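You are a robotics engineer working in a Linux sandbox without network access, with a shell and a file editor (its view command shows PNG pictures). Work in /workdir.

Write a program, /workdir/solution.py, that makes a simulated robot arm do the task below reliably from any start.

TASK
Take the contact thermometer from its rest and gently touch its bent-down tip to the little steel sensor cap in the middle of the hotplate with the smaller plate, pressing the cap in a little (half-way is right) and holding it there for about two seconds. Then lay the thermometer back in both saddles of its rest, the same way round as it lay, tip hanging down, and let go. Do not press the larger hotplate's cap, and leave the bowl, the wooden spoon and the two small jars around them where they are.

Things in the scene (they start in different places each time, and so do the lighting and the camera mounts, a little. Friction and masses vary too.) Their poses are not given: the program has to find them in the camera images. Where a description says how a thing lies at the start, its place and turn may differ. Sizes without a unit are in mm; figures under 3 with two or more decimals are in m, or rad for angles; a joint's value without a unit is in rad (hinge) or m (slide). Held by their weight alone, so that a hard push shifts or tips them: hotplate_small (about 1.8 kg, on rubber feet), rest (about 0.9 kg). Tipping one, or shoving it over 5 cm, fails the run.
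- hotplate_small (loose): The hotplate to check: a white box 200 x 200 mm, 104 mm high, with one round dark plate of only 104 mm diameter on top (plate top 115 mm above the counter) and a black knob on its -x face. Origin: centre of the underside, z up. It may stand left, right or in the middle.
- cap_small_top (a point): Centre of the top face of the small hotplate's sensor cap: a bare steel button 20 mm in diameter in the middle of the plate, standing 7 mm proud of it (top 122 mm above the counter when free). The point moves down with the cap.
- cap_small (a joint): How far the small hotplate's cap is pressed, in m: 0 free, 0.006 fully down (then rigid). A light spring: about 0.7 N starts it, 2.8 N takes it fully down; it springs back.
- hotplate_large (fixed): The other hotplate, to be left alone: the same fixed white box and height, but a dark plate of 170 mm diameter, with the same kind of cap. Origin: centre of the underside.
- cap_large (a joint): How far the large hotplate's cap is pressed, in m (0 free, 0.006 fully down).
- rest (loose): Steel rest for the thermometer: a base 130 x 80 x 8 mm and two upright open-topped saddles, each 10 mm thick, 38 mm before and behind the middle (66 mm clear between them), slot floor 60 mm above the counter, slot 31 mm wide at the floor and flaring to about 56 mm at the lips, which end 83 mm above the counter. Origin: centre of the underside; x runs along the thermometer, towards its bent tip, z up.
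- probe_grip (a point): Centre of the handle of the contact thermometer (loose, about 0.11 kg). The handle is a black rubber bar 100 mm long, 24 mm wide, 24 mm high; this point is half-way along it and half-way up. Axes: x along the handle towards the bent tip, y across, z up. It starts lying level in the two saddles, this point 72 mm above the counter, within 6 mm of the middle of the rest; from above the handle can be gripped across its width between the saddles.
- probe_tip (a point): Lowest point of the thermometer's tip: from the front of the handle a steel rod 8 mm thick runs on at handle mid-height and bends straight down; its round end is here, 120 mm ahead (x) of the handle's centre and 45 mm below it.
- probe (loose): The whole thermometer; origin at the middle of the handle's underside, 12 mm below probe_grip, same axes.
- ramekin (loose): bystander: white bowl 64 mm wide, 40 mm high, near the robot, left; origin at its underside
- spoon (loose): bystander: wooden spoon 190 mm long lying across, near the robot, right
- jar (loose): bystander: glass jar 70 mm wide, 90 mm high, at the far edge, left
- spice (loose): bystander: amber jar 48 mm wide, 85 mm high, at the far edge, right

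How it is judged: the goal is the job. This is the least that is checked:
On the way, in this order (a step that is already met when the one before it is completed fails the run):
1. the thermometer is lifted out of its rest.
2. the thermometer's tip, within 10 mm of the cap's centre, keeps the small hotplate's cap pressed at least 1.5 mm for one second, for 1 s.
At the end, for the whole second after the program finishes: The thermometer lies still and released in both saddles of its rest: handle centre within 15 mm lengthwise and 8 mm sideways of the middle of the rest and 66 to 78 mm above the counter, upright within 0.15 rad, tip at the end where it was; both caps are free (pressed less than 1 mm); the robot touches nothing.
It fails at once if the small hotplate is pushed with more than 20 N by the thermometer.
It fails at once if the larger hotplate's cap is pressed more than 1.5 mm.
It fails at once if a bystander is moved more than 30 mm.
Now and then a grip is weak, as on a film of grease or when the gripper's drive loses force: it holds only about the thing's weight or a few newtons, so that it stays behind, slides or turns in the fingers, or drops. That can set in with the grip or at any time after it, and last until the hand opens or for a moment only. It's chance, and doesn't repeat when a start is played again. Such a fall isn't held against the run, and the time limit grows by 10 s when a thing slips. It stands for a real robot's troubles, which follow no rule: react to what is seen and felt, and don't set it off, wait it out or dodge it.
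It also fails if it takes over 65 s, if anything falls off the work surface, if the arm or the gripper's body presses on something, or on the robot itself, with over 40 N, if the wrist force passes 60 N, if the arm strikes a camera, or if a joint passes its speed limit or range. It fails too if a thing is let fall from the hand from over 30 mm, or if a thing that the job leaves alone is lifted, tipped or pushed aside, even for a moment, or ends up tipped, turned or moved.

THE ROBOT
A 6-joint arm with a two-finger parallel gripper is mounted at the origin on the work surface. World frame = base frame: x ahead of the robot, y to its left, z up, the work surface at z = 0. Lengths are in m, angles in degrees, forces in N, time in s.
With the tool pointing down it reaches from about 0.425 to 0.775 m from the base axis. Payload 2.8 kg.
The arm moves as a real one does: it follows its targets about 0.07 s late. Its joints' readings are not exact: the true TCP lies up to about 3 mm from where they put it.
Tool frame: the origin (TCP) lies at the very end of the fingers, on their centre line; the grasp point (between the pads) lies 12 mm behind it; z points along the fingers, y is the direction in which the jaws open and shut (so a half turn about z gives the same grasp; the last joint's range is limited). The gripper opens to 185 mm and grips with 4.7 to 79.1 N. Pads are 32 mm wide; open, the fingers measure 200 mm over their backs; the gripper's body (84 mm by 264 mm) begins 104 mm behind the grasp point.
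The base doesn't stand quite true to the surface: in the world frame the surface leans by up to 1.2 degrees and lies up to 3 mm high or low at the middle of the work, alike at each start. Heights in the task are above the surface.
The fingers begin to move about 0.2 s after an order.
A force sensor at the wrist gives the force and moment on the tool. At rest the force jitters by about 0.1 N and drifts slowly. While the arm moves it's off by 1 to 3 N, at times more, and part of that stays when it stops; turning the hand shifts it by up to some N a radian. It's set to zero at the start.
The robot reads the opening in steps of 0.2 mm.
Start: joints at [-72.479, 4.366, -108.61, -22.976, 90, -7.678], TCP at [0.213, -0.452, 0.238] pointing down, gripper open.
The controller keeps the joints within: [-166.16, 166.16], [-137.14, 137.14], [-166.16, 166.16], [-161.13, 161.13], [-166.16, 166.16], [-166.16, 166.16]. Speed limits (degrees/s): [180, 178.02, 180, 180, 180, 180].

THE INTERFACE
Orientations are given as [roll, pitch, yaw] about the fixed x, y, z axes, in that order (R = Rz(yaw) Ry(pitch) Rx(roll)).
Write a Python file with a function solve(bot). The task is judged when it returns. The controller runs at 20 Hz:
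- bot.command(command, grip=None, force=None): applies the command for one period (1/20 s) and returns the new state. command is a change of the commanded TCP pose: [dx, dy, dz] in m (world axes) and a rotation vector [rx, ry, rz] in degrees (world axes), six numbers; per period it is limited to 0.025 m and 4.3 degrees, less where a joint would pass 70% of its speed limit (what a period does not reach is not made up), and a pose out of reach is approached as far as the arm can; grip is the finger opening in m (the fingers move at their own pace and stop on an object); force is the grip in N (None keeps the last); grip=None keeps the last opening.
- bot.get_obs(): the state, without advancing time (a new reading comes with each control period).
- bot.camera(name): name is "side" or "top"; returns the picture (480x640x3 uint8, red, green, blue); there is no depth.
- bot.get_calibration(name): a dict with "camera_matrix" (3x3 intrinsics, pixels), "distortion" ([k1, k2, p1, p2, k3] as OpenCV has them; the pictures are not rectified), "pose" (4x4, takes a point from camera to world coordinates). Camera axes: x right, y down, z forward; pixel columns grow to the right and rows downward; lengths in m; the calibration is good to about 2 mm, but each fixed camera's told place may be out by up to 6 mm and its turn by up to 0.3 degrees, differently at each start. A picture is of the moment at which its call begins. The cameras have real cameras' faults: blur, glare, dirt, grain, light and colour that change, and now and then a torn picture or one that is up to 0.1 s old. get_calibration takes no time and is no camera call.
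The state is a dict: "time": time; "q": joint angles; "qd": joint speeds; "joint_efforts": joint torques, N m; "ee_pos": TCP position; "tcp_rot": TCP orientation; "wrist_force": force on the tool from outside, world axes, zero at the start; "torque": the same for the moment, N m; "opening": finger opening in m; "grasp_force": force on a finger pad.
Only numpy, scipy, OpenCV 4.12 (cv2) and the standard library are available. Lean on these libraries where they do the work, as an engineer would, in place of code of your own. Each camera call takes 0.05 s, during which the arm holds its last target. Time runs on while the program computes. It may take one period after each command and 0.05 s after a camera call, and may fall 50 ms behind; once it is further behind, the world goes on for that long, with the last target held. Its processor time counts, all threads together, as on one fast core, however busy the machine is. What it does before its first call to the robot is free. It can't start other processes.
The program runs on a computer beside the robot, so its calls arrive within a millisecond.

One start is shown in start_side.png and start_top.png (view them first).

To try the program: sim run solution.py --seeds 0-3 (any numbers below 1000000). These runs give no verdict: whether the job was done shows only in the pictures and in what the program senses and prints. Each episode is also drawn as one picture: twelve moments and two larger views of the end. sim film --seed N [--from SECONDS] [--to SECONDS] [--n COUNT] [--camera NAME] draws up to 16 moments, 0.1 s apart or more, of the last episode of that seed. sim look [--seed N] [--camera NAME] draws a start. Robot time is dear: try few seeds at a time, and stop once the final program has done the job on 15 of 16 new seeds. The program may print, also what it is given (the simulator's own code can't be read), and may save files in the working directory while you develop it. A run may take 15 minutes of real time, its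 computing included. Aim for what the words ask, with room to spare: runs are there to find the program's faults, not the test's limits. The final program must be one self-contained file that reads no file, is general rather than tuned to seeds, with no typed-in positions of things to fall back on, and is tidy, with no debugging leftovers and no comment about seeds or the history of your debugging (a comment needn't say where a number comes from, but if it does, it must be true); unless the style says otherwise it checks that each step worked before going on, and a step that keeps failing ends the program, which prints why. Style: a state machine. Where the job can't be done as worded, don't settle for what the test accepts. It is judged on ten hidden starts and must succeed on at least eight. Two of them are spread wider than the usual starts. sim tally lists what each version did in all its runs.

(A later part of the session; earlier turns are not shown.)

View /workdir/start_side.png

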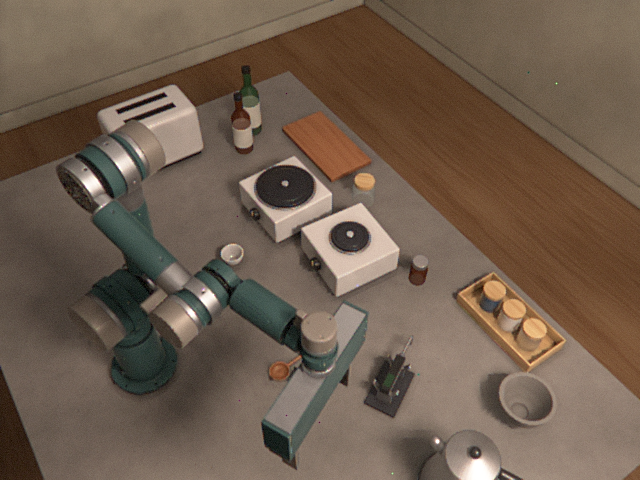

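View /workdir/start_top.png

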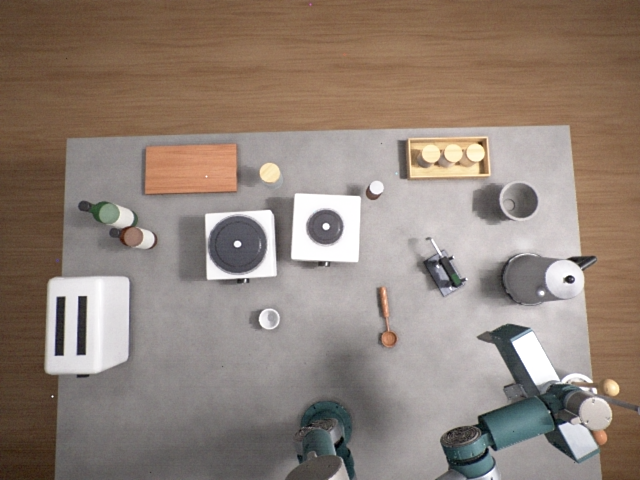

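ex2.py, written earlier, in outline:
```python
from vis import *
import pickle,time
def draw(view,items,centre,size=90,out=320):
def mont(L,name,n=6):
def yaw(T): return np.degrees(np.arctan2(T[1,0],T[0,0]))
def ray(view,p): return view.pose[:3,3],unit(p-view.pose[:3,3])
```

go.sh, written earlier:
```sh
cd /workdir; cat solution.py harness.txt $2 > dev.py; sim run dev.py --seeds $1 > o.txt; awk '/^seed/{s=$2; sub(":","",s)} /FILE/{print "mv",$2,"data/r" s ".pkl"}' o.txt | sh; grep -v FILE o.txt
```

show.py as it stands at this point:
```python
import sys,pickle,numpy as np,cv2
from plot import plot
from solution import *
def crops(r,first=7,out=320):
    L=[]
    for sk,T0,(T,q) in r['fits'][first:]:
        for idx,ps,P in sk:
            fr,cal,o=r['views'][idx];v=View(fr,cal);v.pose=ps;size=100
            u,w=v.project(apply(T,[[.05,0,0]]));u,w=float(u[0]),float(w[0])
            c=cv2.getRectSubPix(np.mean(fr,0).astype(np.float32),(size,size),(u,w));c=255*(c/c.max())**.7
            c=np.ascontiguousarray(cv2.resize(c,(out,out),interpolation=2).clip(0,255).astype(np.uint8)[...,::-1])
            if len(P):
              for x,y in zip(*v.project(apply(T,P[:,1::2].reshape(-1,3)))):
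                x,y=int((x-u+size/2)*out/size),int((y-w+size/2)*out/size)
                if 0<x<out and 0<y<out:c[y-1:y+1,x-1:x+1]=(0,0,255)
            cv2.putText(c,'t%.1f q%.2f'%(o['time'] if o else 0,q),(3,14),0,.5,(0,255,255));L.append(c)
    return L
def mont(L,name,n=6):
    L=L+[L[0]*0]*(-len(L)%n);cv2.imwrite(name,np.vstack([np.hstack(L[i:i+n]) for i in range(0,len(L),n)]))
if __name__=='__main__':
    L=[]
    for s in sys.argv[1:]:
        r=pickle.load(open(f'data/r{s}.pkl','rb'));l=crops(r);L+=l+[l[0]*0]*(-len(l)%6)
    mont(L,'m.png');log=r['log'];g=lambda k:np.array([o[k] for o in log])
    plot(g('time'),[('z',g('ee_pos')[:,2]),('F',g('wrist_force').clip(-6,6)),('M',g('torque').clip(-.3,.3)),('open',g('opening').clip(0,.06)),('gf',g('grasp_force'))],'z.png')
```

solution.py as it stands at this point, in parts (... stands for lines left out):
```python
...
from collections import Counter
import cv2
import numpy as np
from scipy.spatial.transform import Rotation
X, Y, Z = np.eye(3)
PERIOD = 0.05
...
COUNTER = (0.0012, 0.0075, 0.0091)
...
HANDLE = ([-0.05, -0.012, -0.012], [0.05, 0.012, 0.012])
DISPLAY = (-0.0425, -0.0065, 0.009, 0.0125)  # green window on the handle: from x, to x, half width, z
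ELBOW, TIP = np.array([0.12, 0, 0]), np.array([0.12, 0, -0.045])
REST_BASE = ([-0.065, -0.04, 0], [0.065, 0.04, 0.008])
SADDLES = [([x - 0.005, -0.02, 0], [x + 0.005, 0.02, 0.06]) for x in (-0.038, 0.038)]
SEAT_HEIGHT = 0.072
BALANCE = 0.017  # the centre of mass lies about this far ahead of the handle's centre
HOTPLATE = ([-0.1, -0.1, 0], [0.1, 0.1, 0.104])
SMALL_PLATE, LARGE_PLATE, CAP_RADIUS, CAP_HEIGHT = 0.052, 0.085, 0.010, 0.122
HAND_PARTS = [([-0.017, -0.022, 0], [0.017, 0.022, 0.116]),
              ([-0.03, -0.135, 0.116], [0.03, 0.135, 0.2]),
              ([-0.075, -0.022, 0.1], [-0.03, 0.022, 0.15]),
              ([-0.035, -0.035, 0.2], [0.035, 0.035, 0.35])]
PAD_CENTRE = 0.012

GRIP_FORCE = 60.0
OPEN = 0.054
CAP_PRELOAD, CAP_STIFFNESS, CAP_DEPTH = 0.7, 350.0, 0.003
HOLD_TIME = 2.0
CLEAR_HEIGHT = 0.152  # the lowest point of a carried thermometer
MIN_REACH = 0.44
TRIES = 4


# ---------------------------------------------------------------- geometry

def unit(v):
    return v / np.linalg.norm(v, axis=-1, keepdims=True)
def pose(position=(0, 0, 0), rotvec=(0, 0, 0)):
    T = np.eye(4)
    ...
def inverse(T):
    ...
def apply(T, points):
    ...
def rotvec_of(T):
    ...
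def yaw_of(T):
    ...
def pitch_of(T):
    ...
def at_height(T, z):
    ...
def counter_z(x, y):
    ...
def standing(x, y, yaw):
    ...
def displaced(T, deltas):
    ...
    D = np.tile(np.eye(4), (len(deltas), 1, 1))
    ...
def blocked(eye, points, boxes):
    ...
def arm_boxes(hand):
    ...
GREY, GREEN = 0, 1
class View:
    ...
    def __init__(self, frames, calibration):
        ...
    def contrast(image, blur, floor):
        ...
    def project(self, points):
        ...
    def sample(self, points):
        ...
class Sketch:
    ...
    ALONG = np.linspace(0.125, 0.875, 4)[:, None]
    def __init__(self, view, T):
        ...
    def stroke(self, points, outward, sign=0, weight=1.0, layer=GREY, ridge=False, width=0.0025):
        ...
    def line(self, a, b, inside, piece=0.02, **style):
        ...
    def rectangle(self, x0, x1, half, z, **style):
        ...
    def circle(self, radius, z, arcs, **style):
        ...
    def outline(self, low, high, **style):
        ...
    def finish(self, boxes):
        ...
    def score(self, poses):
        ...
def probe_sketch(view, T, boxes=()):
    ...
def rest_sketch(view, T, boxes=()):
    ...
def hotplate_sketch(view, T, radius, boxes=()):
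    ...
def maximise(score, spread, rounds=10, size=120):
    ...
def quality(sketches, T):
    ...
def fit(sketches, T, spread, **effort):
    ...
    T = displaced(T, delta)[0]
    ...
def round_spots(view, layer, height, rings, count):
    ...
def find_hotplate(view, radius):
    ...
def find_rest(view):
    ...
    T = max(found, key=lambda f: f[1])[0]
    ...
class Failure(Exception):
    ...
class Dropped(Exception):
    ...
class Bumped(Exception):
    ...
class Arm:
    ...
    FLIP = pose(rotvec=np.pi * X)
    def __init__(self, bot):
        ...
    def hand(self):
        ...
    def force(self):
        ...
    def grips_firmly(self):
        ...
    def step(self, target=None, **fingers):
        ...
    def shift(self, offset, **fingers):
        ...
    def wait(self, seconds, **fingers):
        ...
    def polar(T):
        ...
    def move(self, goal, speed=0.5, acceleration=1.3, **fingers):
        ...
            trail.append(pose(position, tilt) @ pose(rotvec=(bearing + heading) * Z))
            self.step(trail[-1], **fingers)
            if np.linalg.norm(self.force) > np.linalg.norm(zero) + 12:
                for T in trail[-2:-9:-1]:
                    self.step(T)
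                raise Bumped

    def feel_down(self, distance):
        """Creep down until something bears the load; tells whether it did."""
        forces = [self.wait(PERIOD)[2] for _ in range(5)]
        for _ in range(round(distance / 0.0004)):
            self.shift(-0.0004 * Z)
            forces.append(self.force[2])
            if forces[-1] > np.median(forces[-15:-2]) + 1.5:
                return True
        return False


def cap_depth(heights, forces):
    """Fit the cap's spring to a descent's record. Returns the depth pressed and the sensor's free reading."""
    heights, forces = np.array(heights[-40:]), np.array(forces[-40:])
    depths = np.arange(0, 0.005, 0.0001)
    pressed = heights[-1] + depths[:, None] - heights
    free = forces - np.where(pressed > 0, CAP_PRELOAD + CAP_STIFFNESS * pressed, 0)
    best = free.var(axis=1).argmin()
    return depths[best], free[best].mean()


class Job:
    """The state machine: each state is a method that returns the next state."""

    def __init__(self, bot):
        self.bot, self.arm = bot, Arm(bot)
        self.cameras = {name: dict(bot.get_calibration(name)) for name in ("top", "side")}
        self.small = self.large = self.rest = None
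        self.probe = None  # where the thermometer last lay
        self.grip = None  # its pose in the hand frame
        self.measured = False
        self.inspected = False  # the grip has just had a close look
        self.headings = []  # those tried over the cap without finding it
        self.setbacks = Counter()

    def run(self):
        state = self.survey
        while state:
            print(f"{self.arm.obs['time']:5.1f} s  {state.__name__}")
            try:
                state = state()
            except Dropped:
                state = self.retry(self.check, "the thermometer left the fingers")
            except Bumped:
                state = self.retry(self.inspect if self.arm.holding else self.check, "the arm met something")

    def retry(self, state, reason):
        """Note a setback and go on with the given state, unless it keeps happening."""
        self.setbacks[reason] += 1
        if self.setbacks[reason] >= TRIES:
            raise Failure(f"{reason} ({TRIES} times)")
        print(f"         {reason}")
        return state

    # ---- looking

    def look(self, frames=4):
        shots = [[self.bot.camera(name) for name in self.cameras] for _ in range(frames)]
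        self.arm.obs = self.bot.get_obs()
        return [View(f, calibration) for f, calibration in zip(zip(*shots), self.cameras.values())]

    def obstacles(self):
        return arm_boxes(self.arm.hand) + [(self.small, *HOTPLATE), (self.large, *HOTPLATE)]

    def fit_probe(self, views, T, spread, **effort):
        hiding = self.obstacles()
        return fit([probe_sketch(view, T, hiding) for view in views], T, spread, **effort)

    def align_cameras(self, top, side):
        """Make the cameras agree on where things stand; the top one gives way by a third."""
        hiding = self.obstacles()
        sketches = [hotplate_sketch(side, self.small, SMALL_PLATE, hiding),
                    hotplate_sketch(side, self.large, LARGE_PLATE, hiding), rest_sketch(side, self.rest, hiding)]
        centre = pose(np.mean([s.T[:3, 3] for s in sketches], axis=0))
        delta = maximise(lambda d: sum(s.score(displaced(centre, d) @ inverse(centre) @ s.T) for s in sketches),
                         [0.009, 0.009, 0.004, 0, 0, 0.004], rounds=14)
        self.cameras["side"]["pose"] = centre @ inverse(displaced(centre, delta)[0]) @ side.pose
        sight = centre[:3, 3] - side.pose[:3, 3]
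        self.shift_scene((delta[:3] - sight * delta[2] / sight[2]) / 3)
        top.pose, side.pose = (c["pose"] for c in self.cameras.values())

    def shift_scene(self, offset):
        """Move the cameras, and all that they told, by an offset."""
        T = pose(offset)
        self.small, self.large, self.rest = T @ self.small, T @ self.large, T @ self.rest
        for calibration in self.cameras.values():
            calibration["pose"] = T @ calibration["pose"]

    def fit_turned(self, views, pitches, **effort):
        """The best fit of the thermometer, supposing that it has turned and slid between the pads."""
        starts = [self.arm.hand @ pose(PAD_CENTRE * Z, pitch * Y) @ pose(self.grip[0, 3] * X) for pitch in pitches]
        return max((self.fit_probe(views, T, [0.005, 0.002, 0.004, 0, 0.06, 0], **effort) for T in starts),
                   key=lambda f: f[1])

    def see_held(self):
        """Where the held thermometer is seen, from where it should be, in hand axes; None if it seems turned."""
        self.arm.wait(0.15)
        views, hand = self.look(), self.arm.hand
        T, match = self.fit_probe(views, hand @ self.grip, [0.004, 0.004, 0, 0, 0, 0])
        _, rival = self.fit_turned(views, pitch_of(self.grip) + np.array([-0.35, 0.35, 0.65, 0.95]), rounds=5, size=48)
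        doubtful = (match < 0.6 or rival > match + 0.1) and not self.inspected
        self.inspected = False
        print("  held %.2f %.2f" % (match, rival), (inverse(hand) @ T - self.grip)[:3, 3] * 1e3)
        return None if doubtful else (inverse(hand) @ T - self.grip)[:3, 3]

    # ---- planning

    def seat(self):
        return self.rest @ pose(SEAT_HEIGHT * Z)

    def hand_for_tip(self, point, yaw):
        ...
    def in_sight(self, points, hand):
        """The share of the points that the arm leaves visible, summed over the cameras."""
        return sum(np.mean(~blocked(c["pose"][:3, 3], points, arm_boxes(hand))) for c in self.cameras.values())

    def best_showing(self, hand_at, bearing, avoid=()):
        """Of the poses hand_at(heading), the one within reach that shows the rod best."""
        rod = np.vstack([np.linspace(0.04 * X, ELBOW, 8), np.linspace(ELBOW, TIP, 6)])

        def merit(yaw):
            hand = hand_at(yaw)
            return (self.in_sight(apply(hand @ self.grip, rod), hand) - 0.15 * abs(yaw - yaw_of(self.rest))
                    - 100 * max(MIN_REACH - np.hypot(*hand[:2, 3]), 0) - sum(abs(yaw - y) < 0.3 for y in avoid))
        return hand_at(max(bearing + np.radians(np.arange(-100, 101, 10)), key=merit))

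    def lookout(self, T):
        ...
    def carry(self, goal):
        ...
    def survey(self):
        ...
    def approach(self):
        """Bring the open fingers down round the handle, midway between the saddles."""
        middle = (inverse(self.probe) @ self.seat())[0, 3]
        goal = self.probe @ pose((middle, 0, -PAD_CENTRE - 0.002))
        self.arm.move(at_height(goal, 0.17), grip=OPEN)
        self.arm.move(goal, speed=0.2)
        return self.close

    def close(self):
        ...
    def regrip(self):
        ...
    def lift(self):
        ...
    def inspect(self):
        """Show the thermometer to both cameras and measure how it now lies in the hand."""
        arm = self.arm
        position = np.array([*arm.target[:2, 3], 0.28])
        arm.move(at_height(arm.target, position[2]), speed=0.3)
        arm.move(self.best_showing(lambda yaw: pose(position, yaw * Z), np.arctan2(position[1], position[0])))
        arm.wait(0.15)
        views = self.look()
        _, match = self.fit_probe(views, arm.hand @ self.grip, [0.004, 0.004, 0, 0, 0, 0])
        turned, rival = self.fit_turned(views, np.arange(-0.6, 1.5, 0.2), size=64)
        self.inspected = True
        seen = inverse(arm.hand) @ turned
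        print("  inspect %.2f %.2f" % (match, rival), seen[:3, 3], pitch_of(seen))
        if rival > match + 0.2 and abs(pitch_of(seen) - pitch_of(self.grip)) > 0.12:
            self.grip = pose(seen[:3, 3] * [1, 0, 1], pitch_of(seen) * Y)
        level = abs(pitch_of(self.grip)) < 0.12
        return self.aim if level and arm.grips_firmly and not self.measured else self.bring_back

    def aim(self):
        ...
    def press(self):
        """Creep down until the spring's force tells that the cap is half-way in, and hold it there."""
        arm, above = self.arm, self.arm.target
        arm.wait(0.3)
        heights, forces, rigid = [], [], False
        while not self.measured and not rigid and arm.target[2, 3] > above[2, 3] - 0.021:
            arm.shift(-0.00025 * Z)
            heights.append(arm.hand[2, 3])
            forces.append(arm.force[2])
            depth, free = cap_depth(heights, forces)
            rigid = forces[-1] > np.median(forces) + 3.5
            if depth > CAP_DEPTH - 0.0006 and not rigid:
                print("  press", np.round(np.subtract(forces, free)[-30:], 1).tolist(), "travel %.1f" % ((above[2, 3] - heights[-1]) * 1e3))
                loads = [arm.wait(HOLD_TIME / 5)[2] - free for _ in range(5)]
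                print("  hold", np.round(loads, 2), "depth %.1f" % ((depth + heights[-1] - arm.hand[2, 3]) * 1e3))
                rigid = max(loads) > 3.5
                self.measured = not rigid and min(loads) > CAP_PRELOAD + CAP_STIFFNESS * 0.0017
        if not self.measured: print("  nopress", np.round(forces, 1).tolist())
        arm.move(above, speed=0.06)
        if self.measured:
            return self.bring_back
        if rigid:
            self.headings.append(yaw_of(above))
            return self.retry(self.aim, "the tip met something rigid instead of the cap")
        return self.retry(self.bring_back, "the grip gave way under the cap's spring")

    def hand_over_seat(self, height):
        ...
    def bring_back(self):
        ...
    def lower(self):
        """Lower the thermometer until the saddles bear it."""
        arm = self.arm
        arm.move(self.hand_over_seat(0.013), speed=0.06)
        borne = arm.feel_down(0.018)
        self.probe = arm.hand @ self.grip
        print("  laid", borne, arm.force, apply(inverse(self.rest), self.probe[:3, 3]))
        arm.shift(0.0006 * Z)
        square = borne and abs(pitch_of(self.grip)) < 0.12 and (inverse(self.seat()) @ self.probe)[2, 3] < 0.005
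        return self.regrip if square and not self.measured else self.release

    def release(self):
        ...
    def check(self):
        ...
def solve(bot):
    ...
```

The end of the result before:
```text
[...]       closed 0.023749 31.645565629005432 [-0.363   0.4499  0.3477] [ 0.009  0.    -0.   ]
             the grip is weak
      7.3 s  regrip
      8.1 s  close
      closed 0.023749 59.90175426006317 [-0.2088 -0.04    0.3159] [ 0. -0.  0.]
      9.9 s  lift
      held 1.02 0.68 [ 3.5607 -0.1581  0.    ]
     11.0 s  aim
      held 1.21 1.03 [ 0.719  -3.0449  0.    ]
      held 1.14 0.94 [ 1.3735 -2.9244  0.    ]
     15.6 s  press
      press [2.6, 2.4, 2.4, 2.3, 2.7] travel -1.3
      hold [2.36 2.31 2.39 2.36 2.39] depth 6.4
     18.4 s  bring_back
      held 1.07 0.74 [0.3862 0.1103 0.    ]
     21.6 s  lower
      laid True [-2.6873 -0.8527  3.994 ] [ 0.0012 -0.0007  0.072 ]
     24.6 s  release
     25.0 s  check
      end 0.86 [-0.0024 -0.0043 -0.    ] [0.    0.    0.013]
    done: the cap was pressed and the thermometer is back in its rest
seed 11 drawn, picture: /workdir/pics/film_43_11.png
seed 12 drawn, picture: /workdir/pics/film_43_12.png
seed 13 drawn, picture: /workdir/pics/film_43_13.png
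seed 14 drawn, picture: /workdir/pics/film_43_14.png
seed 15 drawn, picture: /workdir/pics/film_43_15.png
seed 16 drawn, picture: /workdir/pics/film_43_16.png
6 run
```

```bash
cd /workdir; python3 - <<'E'
s=open('solution.py').read()
a=s.index("def cap_depth(");b=s.index("class Job:")
s=s[:a]+'''def cap_depth(heights, forces):
    """Fit the cap's spring to a descent's record, of which at least the first ten readings count as free.

    Returns the depth pressed and the sensor's free reading.
    """
    heights, forces = np.array(heights[-45:]), np.array(forces[-45:])
    depths = np.arange(0, np.clip(heights[:10].min() - heights[-1], 0.0001, 0.005), 0.0001)
    pressed = heights[-1] + depths[:, None] - heights
    free = forces - np.where(pressed > 0, CAP_PRELOAD + CAP_STIFFNESS * pressed, 0)
    best = free.var(axis=1).argmin()
    return depths[best], free[best].mean()


'''+s[b:]
open('solution.py','w').write(s)
E
cat > ex5.py <<'E'
import pickle
from solution import *
np.set_printoptions(precision=2,suppress=True,linewidth=200)
for s,t0,t1 in((1,12.7,17),(2,12,17),(4,12.4,16),(7,13.3,18.5),(8,13.5,17),(10,19.9,24)):
    log=[o for o in pickle.load(open(f'data/r{s}.pkl','rb'))['log'] if t0<o['time']<t1]
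    h=[o['ee_pos'][2] for o in log];f=[o['wrist_force'][2] for o in log]
    print(s,[round(float(cap_depth(h[:k],f[:k])[0])*1e3,1) for k in range(1,len(h),3)])
def hand_of(o): return pose(o['ee_pos'],Rotation.from_euler('xyz',o['tcp_rot'],degrees=True).as_rotvec())@Arm.FLIP
rows=[]
for s in (5,6,11,12,13,14,15,16):
    r=pickle.load(open(f'data/r{s}.pkl','rb'));seen=set()
    for sk,T0,(T,q) in r['fits'][8:-2]:
        if sk[0][0] in seen or len(sk)<2:continue
        seen.add(sk[0][0]);views=[]
        for idx,ps,_ in sk:
            fr,cal,o=r['views'][idx];v=View(fr,cal);v.pose=ps;views.append(v)
        hand=hand_of(o);g=inverse(hand)@T0;hid=arm_boxes(hand)
        F=lambda T,sp,**e:fit([probe_sketch(v,T,hid) for v in views],T,sp,**e)
        at=lambda p:hand@pose(PAD_CENTRE*Z,p*Y)@pose(g[0,3]*X)
        out=[]
        for b in (0,-.2,-.35,-.6,.2):
            m=F(at(b) if b else T0,[.004,.004,0,0,0,0])[1]
            rv=[F(at(b+d),[.004,.003,.003,0,.05,0],rounds=5,size=48) for d in(-.25,.25,.5,.75,1.)]
            rv=max([0]+[q for T,q in rv if abs(pitch_of(inverse(hand)@T)-b)>.15]);out.append('%.2f %+.2f'%(m,rv-m))
        print(s,'t%.0f z%.2f'%(o['time'],hand[2,3]),' | '.join(out))
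E
python3 ex5.py
```

```text
1 [0.0, 0.0, 0.0, 0.0, 0.0, 0.0, 0.0, 0.0, 0.0, 0.0, 0.0, 0.0, 0.0, 0.0, 0.0, 0.2, 0.9, 1.5, 2.4, 3.0, 3.9, 4.5, 4.8, 4.7, 4.7, 4.7, 4.7, 4.7, 3.4]
2 [0.0, 0.0, 0.0, 0.0, 0.0, 0.0, 0.0, 0.0, 0.0, 0.0, 0.0, 0.0, 0.0, 0.0, 0.0, 0.0, 0.0, 0.0, 0.0, 0.0, 0.3, 1.0, 1.7, 2.5, 3.2, 3.2, 3.2, 3.2, 3.2, 3.2, 3.2, 3.2, 2.5]
4 [0.0, 0.0, 0.0, 0.0, 0.0, 0.0, 0.0, 0.0, 0.0, 0.0, 0.1, 0.7, 1.5, 2.2, 2.8, 3.3, 3.5, 3.6, 3.7, 3.8, 4.0, 4.1, 3.7, 2.9]
7 [0.0, 0.0, 0.0, 0.0, 0.0, 0.0, 0.0, 0.0, 0.0, 0.0, 0.0, 0.0, 0.0, 0.0, 0.0, 0.0, 0.0, 0.0, 0.0, 0.4, 1.2, 2.0, 2.7, 3.3, 3.8, 4.2, 4.3, 4.4, 3.1, 4.5, 3.4, 3.4, 2.4, 1.1, 0.9]
8 [0.0, 0.0, 0.0, 0.0, 0.0, 0.0, 0.0, 0.0, 0.0, 0.0, 0.2, 0.9, 1.7, 2.4, 2.8, 3.2, 3.5, 3.7, 3.7, 3.7, 4.1, 4.3, 3.7]
10 [0.0, 0.0, 0.0, 0.0, 0.0, 0.0, 0.0, 0.0, 0.0, 0.0, 0.0, 0.0, 0.0, 0.0, 0.0, 0.2, 1.0, 1.7, 2.5, 3.1, 3.5, 3.8, 3.9, 3.9, 3.9, 3.9, 3.9]
5 t8 z0.09 1.22 -1.07 | 0.68 +0.54 | 0.39 +0.85 | 0.21 +1.04 | 0.64 +0.61
5 t12 z0.18 0.96 -0.22 | 0.75 +0.33 | 0.69 +0.37 | 0.55 +0.51 | 0.74 +0.13
5 t14 z0.28 1.36 -0.67 | 0.63 +0.87 | 0.49 +1.05 | 0.42 +1.11 | 0.67 +0.70
5 t15 z0.18 0.98 -0.13 | 0.75 +0.33 | 0.74 +0.31 | 0.56 +0.49 | 0.81 +0.07
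5 t17 z0.16 1.06 -0.21 | 0.85 +0.21 | 0.70 +0.37 | 0.63 +0.43 | 0.80 +0.26
5 t24 z0.10 1.37 -0.67 | 0.86 +0.52 | 0.47 +0.94 | 0.30 +1.11 | 0.86 +0.55
6 t8 z0.09 0.49 +0.06 | 0.28 +0.30 | 0.39 +0.25 | 0.45 +0.18 | 0.39 +0.24
6 t11 z0.28 1.17 -0.58 | 0.84 +0.36 | 0.55 +0.69 | 0.25 +0.99 | 0.66 +0.56
6 t14 z0.10 0.69 -0.00 | 0.28 +0.45 | 0.33 +0.62 | 0.51 +0.44 | 0.58 +0.23
6 t21 z0.09 0.33 +0.24 | 0.29 +0.22 | 0.36 +0.23 | 0.51 +0.07 | 0.26 +0.28
6 t24 z0.28 1.22 -0.47 | 0.81 +0.46 | 0.63 +0.67 | 0.43 +0.87 | 0.68 +0.62
6 t27 z0.18 1.12 -0.39 | 0.68 +0.45 | 0.56 +0.57 | 0.53 +0.59 | 0.57 +0.56
6 t28 z0.16 1.05 -0.24 | 0.71 +0.35 | 0.51 +0.53 | 0.52 +0.52 | 0.71 +0.34
6 t34 z0.10 0.58 +0.07 | 0.77 -0.12 | 0.29 +0.76 | 0.47 +0.59 | 0.31 +0.44
6 t37 z0.28 1.05 -0.16 | 0.85 -0.07 | 0.70 +0.47 | 0.54 +0.62 | 0.74 +0.41
6 t41 z0.10 0.68 -0.02 | 0.73 -0.07 | 0.30 +0.81 | 0.52 +0.59 | 0.32 +0.50
11 t10 z0.09 1.15 -0.08 | 1.05 +0.16 | 0.79 +0.41 | 0.60 +0.61 | 0.98 +0.17
11 t13 z0.18 1.03 -0.28 | 0.75 +0.01 | 0.59 +0.51 | 0.34 +0.76 | 0.74 +0.38
11 t14 z0.17 1.05 -0.34 | 0.67 +0.39 | 0.57 +0.43 | 0.38 +0.62 | 0.71 +0.33
11 t20 z0.10 1.08 -0.10 | 1.02 +0.07 | 0.72 +0.44 | 0.37 +0.79 | 0.91 +0.16
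12 t7 z0.09 1.77 -0.69 | 0.95 +0.82 | 0.61 +1.20 | 0.89 +0.92 | 1.41 +0.38
12 t10 z0.18 1.09 -0.52 | 0.75 +0.32 | 0.37 +0.70 | 0.42 +0.65 | 0.81 +0.27
12 t11 z0.16 1.28 -0.30 | 0.83 +0.39 | 0.50 +0.79 | 0.30 +0.98 | 0.95 +0.36
12 t18 z0.10 1.70 -1.00 | 1.10 +0.64 | 0.75 +1.00 | 1.01 +0.74 | 1.40 +0.35
13 t7 z0.09 1.62 -0.88 | 1.41 +0.36 | 1.16 +0.68 | 0.86 +0.97 | 1.33 +0.38
13 t9 z0.18 0.85 -0.22 | 0.56 +0.28 | 0.57 +0.28 | 0.47 +0.38 | 0.57 +0.28
13 t10 z0.16 0.94 -0.50 | 0.63 +0.31 | 0.53 +0.39 | 0.43 +0.49 | 0.71 +0.23
13 t16 z0.10 1.69 -0.25 | 1.26 +0.58 | 1.02 +0.86 | 0.84 +1.03 | 1.51 -0.70
14 t7 z0.09 1.54 -0.72 | 1.30 +0.34 | 0.98 +0.62 | 0.46 +1.13 | 1.44 +0.15
14 t10 z0.18 1.05 -0.37 | 0.79 +0.30 | 0.57 +0.54 | 0.42 +0.69 | 0.61 +0.51
14 t11 z0.17 1.04 -0.10 | 0.78 +0.27 | 0.60 +0.48 | 0.41 +0.67 | 0.67 +0.40
14 t17 z0.10 1.64 -0.97 | 1.32 +0.33 | 1.21 +0.43 | 0.79 +0.85 | 1.35 +0.31
15 t7 z0.09 1.60 +0.01 | 1.42 +0.21 | 1.39 +0.24 | 1.22 +0.41 | 1.52 +0.06
15 t10 z0.18 0.99 -0.25 | 0.75 +0.30 | 0.57 +0.48 | 0.58 +0.47 | 0.70 +0.36
15 t11 z0.17 1.02 -0.20 | 0.82 +0.24 | 0.65 +0.41 | 0.47 +0.60 | 0.82 +0.22
15 t17 z0.10 1.65 -0.24 | 1.37 +0.32 | 1.24 +0.50 | 1.20 +0.55 | 1.55 +0.22
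16 t11 z0.09 1.02 -0.13 | 0.79 +0.30 | 0.63 +0.45 | 0.46 +0.62 | 0.72 +0.28
16 t14 z0.18 1.20 -0.23 | 0.70 +0.53 | 0.66 +0.56 | 0.47 +0.76 | 0.85 +0.37
16 t15 z0.16 1.14 -0.23 | 0.86 +0.29 | 0.67 +0.44 | 0.46 +0.65 | 0.85 +0.28
16 t21 z0.10 1.08 -0.62 | 0.94 +0.17 | 0.66 +0.46 | 0.49 +0.63 | 0.81 +0.26
```

```bash
cd /workdir; python3 -c "
import pickle,cv2,numpy as np
d=pickle.load(open('data/c7.pkl','rb'))
cv2.imwrite('z.png',np.hstack([cv2.resize(d[k][0],None,fx=1.5,fy=1.5,interpolation=2) for k in ('top','side')])[...,::-1])"
```

View /workdir/z.png

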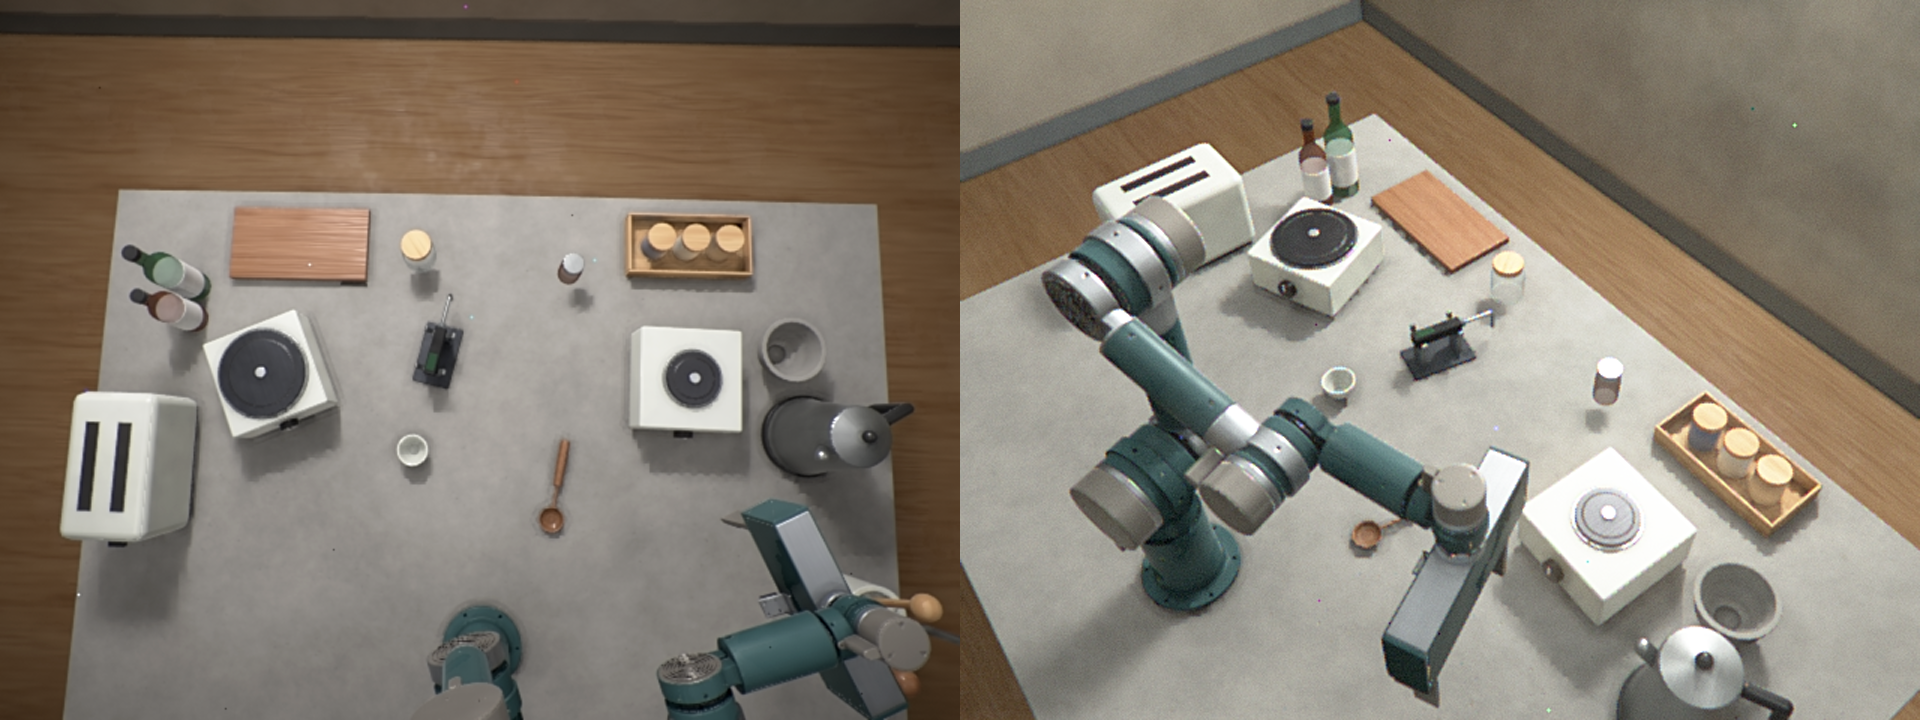

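```bash
cd /workdir; python3 -c "
import pickle,cv2,numpy as np
from ex2 import tri,unit
d=pickle.load(open('data/c7.pkl','rb'))
def ray(n,u):
    c=d[n+'_cal'];p=cv2.undistortPoints(np.array([[u]])/1.5,c['camera_matrix'],c['distortion'])[0,0];return c['pose'][:3,3],unit(c['pose'][:3,:3]@[*p,1])
for n,a,b in(('green',(128,251),(372,96)),('brown',(136,296),(347,122)),('kettle',(870,436),(744,660)),('toaster',(153,396),(283,178))):print(n,tri([ray('top',a),ray('side',b)]))"
```

```text
green [0.7244 0.6439 0.2573]
brown [0.6514 0.6374 0.2288]
kettle [ 0.4371 -0.6604  0.2198]
toaster [0.4744 0.6116 0.1863]
```

```bash
cd /workdir; python3 - <<'E'
s=open('solution.py').read()
def rep(a,b,n=1):
    global s
    assert a in s,a
    s=s.replace(a,b) if n==0 else s.replace(a,b,n)
def between(a,b,new):
    global s
    i=s.index(a);j=s.index(b,i);s=s[:i]+new+s[j:]
rep("MIN_REACH = 0.44\n","MIN_REACH, MAX_REACH = 0.44, 0.75\n")
between("    def fit_turned(","    # ---- planning",'''    def fit_held(self, turns, **effort):
        """Fit the thermometer as it is thought to lie in the hand, and as if it had turned between the pads.

        Returns both poses in the hand frame, the first one's quality, and by how much the second beats it.
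        """
        self.arm.settle()
        views, hand, pitch = self.look(), self.arm.hand, pitch_of(self.grip)
        seen, match = self.fit_probe(views, hand @ self.grip, [0.004, 0.004, 0, 0, 0, 0])
        turned, rival = seen, 0.0
        for turn in turns:
            start = hand @ pose(PAD_CENTRE * Z, (pitch + turn) * Y) @ pose(self.grip[0, 3] * X)
            T, value = self.fit_probe(views, start, [0.004, 0.003, 0.003, 0, 0.05, 0], **effort)
            if value > rival and abs(pitch_of(inverse(hand) @ T) - pitch) > LEVEL:
                turned, rival = T, value
        print("  held %.2f %+.2f" % (match, rival - match), (inverse(hand) @ seen - self.grip)[:3, 3] * 1e3, "%.2f" % pitch_of(inverse(hand) @ turned))
        return inverse(hand) @ seen, inverse(hand) @ turned, match, rival - match

    def see_held(self):
        """How far off the held thermometer is seen, in hand axes (zero if unclear); None if it seems turned."""
        seen, _, match, lead = self.fit_held([-0.25, 0.25, 0.5, 0.75, 1.0], rounds=5, size=48)
        trusted, self.inspected = self.inspected, False
        if lead > 0.15 and not trusted:
            return None
        return (seen - self.grip)[:3, 3] * (match > 0.55)

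''')
rep("TRIES = 4","LEVEL = 0.15  # a smaller pitch in the fingers counts as level\nTRIES = 4")
between("        arm.wait(0.15)\n        views = self.look()\n        _, match","        return self.aim if level",'''        _, turned, _, lead = self.fit_held(np.arange(-0.8, 1.5, 0.15), rounds=7, size=64)
        self.inspected = True
        if lead > 0.15:
            self.grip = pose(turned[:3, 3] * [1, 0, 1], pitch_of(turned) * Y)
        level = abs(pitch_of(self.grip)) < LEVEL
''')
rep("abs(pitch_of(self.grip)) < 0.12 and","abs(pitch_of(self.grip)) < LEVEL and")
between("        def merit(yaw):\n            hand = hand_at","        return hand_at(max",'''        side_limit = max(abs(T[1, 3]) for T in (self.small, self.large, self.rest)) + 0.1

        def merit(yaw):
            hand = hand_at(yaw)
            radius, tail = np.hypot(*hand[:2, 3]), apply(hand @ self.grip, -0.06 * X)
            overreach = max(MIN_REACH - radius, radius - MAX_REACH, abs(tail[1]) - side_limit, 0)
            return (self.in_sight(apply(hand @ self.grip, rod), hand) - 100 * overreach
                    - 0.15 * abs(yaw - yaw_of(self.rest)) - sum(abs(yaw - y) < 0.3 for y in avoid))
''')
rep("6)])\n\n        side_limit","6)])\n        side_limit")
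rep("the one within reach that shows the rod best.","the one that shows the rod best, within reach and the work area.")
rep('''    def feel_down(''','''    def settle(self):
        """Let the arm come to rest, and make up any travel that the controller left out."""
        for _ in range(4):
            self.wait(0.15)
            if np.linalg.norm((self.hand - self.target)[:3, 3]) < 0.005:
                return
        goal, self.target = self.target, self.hand
        self.move(goal, speed=0.1)
        self.wait(0.15)

    def feel_down(''')
rep("        self.arm.move(goal, speed=0.2)\n        return self.close","        self.arm.settle()\n        self.arm.move(goal, speed=0.2)\n        return self.close")
between("        heights, forces, rigid = [], [], False","        if rigid:",'''        forces = [arm.wait(PERIOD)[2] for _ in range(5)]
        heights = [arm.hand[2, 3]] * len(forces)
        held, rigid = None, False
        while held is None and not rigid and arm.target[2, 3] > above[2, 3] - 0.021:
            arm.shift(-0.00025 * Z)
            heights.append(arm.hand[2, 3])
            forces.append(arm.force[2])
            depth, free = cap_depth(heights, forces)
            rigid = forces[-1] > np.median(forces) + 3.5
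            if depth > CAP_DEPTH - 0.0007 and not rigid:  # the lagging arm goes the rest of the way
                print("  press", np.round(np.subtract(forces, free)[-20:], 1).tolist(), "travel %.1f" % ((above[2, 3] - heights[-1]) * 1e3))
                readings = [arm.wait(HOLD_TIME / 5)[2] for _ in range(5)]
                print("  hold", np.round(np.subtract(readings, free), 2), "depth %.1f" % ((depth + heights[-1] - arm.hand[2, 3]) * 1e3))
                rigid = max(readings) > free + 3.5
                if not rigid and min(readings) > free + CAP_PRELOAD + CAP_STIFFNESS * CAP_DEPTH / 2:
                    held = readings[-1]
        if held is None: print("  nopress", np.round(forces, 1).tolist())
        arm.move(above, speed=0.04)
        arm.wait(0.15)
        # The force must go when the tip leaves, or it was the sensor's drift.
        off = arm.wait(0.2)[2]
        print("  unload", held and held - off)
        self.measured = held is not None and held - off > CAP_PRELOAD
        if self.measured:
            return self.bring_back
''')
rep("        arm.wait(0.3)\n        forces = [arm.wait(PERIOD)[2] for _ in range(5)]\n        heights","        arm.wait(0.2)\n        forces = [arm.wait(PERIOD)[2] for _ in range(5)]\n        heights")
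open('solution.py','w').write(s)
E
cat > shot.txt <<'E'
_w=Arm.wait;_n=[0]
def _wait(self,sec,**k):
    if abs(sec-HOLD_TIME/5)<1e-9 and not k:
        _n[0]+=1
        if _n[0]%5==3:
            _rec.setdefault('shots',[]).append([[self.bot.camera(n) for _ in range(2)] for n in('top','side')]+[self.hand]);sec=.2
    return _w(self,sec,**k)
Arm.wait=_wait
E
bash go.sh 11-14 shot.txt
cat > shots.py <<'E'
from show import *
L=[]
for s in sys.argv[1:]:
    r=pickle.load(open(f'data/r{s}.pkl','rb'))
    for sh in r.get('shots',[])[-1:]:
        for k in(0,1):
            fr,cal,_=r['views'][k];v=View(fr,cal);u,w=v.project(apply(sh[2],[[.11,0,-.02]]))
            c=cv2.getRectSubPix(np.mean(sh[k],0).astype(np.float32),(48,48),(float(u[0]),float(w[0])));c=255*(c/c.max())**.7
            c=np.ascontiguousarray(cv2.resize(c,(320,320),interpolation=2).clip(0,255).astype(np.uint8)[...,::-1]);cv2.putText(c,s,(3,14),0,.5,(0,0,255));L.append(c)
mont(L,'m.png')
E
python3 shots.py 11 12 13 14
```

View /workdir/m.png

```text
seed 11: ran (27.82 s, 1.12 s of it while the program computed)
  peaks (forces smoothed over 0.04 s; joint_speed as a share of its limit): {'wrist_N': 7.39, 'joint_speed': 0.32}
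  printed:
      0.0 s  survey
      survey [1.72 1.83 1.36 1.2 ] [-0.0012  0.0005  0.072 ] [0.4524 0.323 ] [0.6626 0.0527]
      0.5 s  approach
      5.3 s  close
      closed 0.023749 59.999563694000244 [ 0.044  -1.1549  1.469 ] [ 0.009  0.    -0.   ]
      7.1 s  lift
      held 1.10 -0.65 [1.2544 4.3949 0.    ] 0.93
      8.2 s  aim
      held 1.02 -0.27 [ 2.4267 -4.2484 -0.    ] 0.24
      held 0.98 -0.29 [ 2.786  -4.4212  0.    ] 0.36
     12.5 s  press
      press [0.0, 0.1, 0.0, 0.2, 0.3, 0.3, 0.2, 0.5, 0.4, 0.5, 1.0, 0.8, 0.8, 0.9, 1.1, 0.9, 1.1, 1.2, 1.2, 1.3] travel 11.0
      hold [1.44 1.5  1.41 1.49 1.45] depth 2.8
      unload 1.7238836029516162
     18.2 s  bring_back
      held 1.20 -0.17 [-7.3959 -0.0581  0.    ] -0.16
     21.2 s  lower
      laid True [-3.488  -1.8794  6.8806] [-0.0051 -0.0005  0.0719]
     24.2 s  release
     24.6 s  check
      end 1.17 [-0.0017 -0.0015 -0.    ] [-0.     -0.      0.0148]
    done: the cap was pressed and the thermometer is back in its rest
seed 12: ran (28.36 s, 1.16 s of it while the program computed)
  peaks (forces smoothed over 0.04 s; joint_speed as a share of its limit): {'wrist_N': 9.12, 'joint_speed': 0.37}
  printed:
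      0.0 s  survey
      survey [1.83 1.77 1.58 1.46] [-0.003  -0.0003  0.072 ] [0.4577 0.1226] [ 0.5782 -0.2427]
      0.5 s  approach
      4.4 s  close
      closed 0.023749 59.99080181121826 [ 0.0357  0.2335 -0.2043] [ 0.009  -0.0016  0.    ]
      6.2 s  lift
      held 1.78 -0.68 [0.7298 4.7422 0.    ] 0.18
      7.3 s  aim
      held 1.10 -0.54 [ 3.4968 -3.5661  0.    ] 0.33
      held 1.28 -0.56 [ 0.6616 -3.2007  0.    ] 0.31
     12.2 s  press
      press [0.1, -0.1, 0.2, 0.1, 0.1, 0.1, 0.2, -0.2, 0.0, 0.5, 0.5, 0.6, 0.9, 0.9, 1.0, 1.0, 1.0, 1.2, 1.1, 1.2] travel 11.0
      hold [1.28 1.29 1.35 1.29 1.28] depth 2.8
      unload 1.3847993336902022
     18.0 s  bring_back
      held 1.71 -0.89 [ 0.6118 -0.4354  0.    ] 0.47
     21.6 s  lower
      laid True [-4.8322 -1.2776  8.3228] [-0.0049 -0.0005  0.072 ]
     24.5 s  release
     24.9 s  check
      end 1.44 [-0.0059 -0.0007  0.    ] [ 0.     -0.      0.0111]
    done: the cap was pressed and the thermometer is back in its rest
seed 13: ran (32.67 s, 1.43 s of it while the program computed)
  peaks (forces smoothed over 0.04 s; joint_speed as a share of its limit): {'wrist_N': 8.37, 'joint_speed': 0.45}
  printed:
      0.0 s  survey
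      survey [1.69 1.96 1.23 1.41] [-0.0005 -0.0004  0.072 ] [0.5541 0.0267] [ 0.4755 -0.3042]
      0.5 s  approach
      4.3 s  close
      closed 0.023749 59.98334884643555 [ 0.2334 -1.5942 -0.1903] [0.009 0.    0.   ]
      6.1 s  lift
      held 1.61 -0.91 [-0.3735  4.1472 -0.    ] 1.00
      7.2 s  aim
      held 0.74 -0.22 [ 0.9125  0.974  -0.    ] 0.39
      held 0.91 -0.40 [1.7085 0.3263 0.    ] 0.44
     11.3 s  press
      press [0.1, -0.2, 0.1, -0.1, 0.1, 0.1, -0.0, -0.1, 0.2, 0.5, 0.5, 0.8, 1.0, 1.1, 1.1, 1.4, 1.5, 1.3, 1.6, 1.4] travel 6.0
      hold [1.68 1.68 1.52 1.51 1.55] depth 2.9
      unload 1.7816703634977522
     15.9 s  bring_back
      held 1.41 +0.16 [-3.3398 -4.2879  0.    ] 0.23
             the thermometer seems to have turned in the fingers
     18.6 s  inspect
      held 1.55 -0.46 [ 1.13    0.5432 -0.    ] -0.15
     22.3 s  bring_back
      held 1.40 -0.46 [-2.5336 -4.3107  0.    ] 1.01
     26.4 s  lower
      laid True [-5.286  -1.1889  8.0781] [-0.0051 -0.0008  0.0768]
     28.8 s  release
     29.2 s  check
      end 1.36 [-0.0035 -0.0008  0.    ] [-0.     -0.      0.0213]
    done: the cap was pressed and the thermometer is back in its rest
seed 14: ran (30.13 s, 1.18 s of it while the program computed)
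  peaks (forces smoothed over 0.04 s; joint_speed as a share of its limit): {'wrist_N': 8.48, 'joint_speed': 0.44}
  printed:
      0.0 s  survey
      survey [1.6  1.77 1.57 1.4 ] [-0.0036 -0.0007  0.072 ] [0.5549 0.0607] [0.4903 0.253 ]
      0.5 s  approach
      4.4 s  close
      closed 0.023749 45.093770027160645 [-0.7671 -0.4081  2.9953] [ 0.009  -0.0016  0.    ]
             the grip is weak
      6.2 s  regrip
      7.0 s  close
      closed 0.023749 59.980804324150085 [ 0.2489 -0.3974  0.0769] [ 0.  0. -0.]
      8.8 s  lift
      held 1.41 -0.62 [1.0181 5.353  0.    ] 0.47
      9.8 s  aim
      held 0.99 -0.68 [-0.0609 -3.5129 -0.    ] 0.90
      held 1.06 -0.15 [-0.6984 -3.5298  0.    ] -0.18
     14.3 s  press
      press [-0.0, -0.1, -0.2, -0.2, -0.2, -0.0, -0.2, 0.2, 0.3, 0.6, 0.9, 0.9, 1.1, 1.2, 1.2, 1.1, 1.3, 1.4, 1.4, 1.4] travel 11.3
      hold [1.52 1.46 1.49 1.51 1.46] depth 2.9
      unload 1.7183912960190033
     20.1 s  bring_back
      held 1.58 -0.94 [-0.1066 -0.8955  0.    ] 0.37
     23.2 s  lower
      laid True [-5.6395  0.099   6.8138] [-0.0052 -0.0008  0.072 ]
     26.2 s  release
     26.6 s  check
      end 1.33 [-0.0066 -0.0013 -0.    ] [ 0.      0.     -0.0062]
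    done: the cap was pressed and the thermometer is back in its rest
seed 11 drawn, picture: /workdir/pics/film_47_11.png
seed 12 drawn, picture: /workdir/pics/film_47_12.png
seed 13 drawn, picture: /workdir/pics/film_47_13.png
seed 14 drawn, picture: /workdir/pics/film_47_14.png
4 run
```

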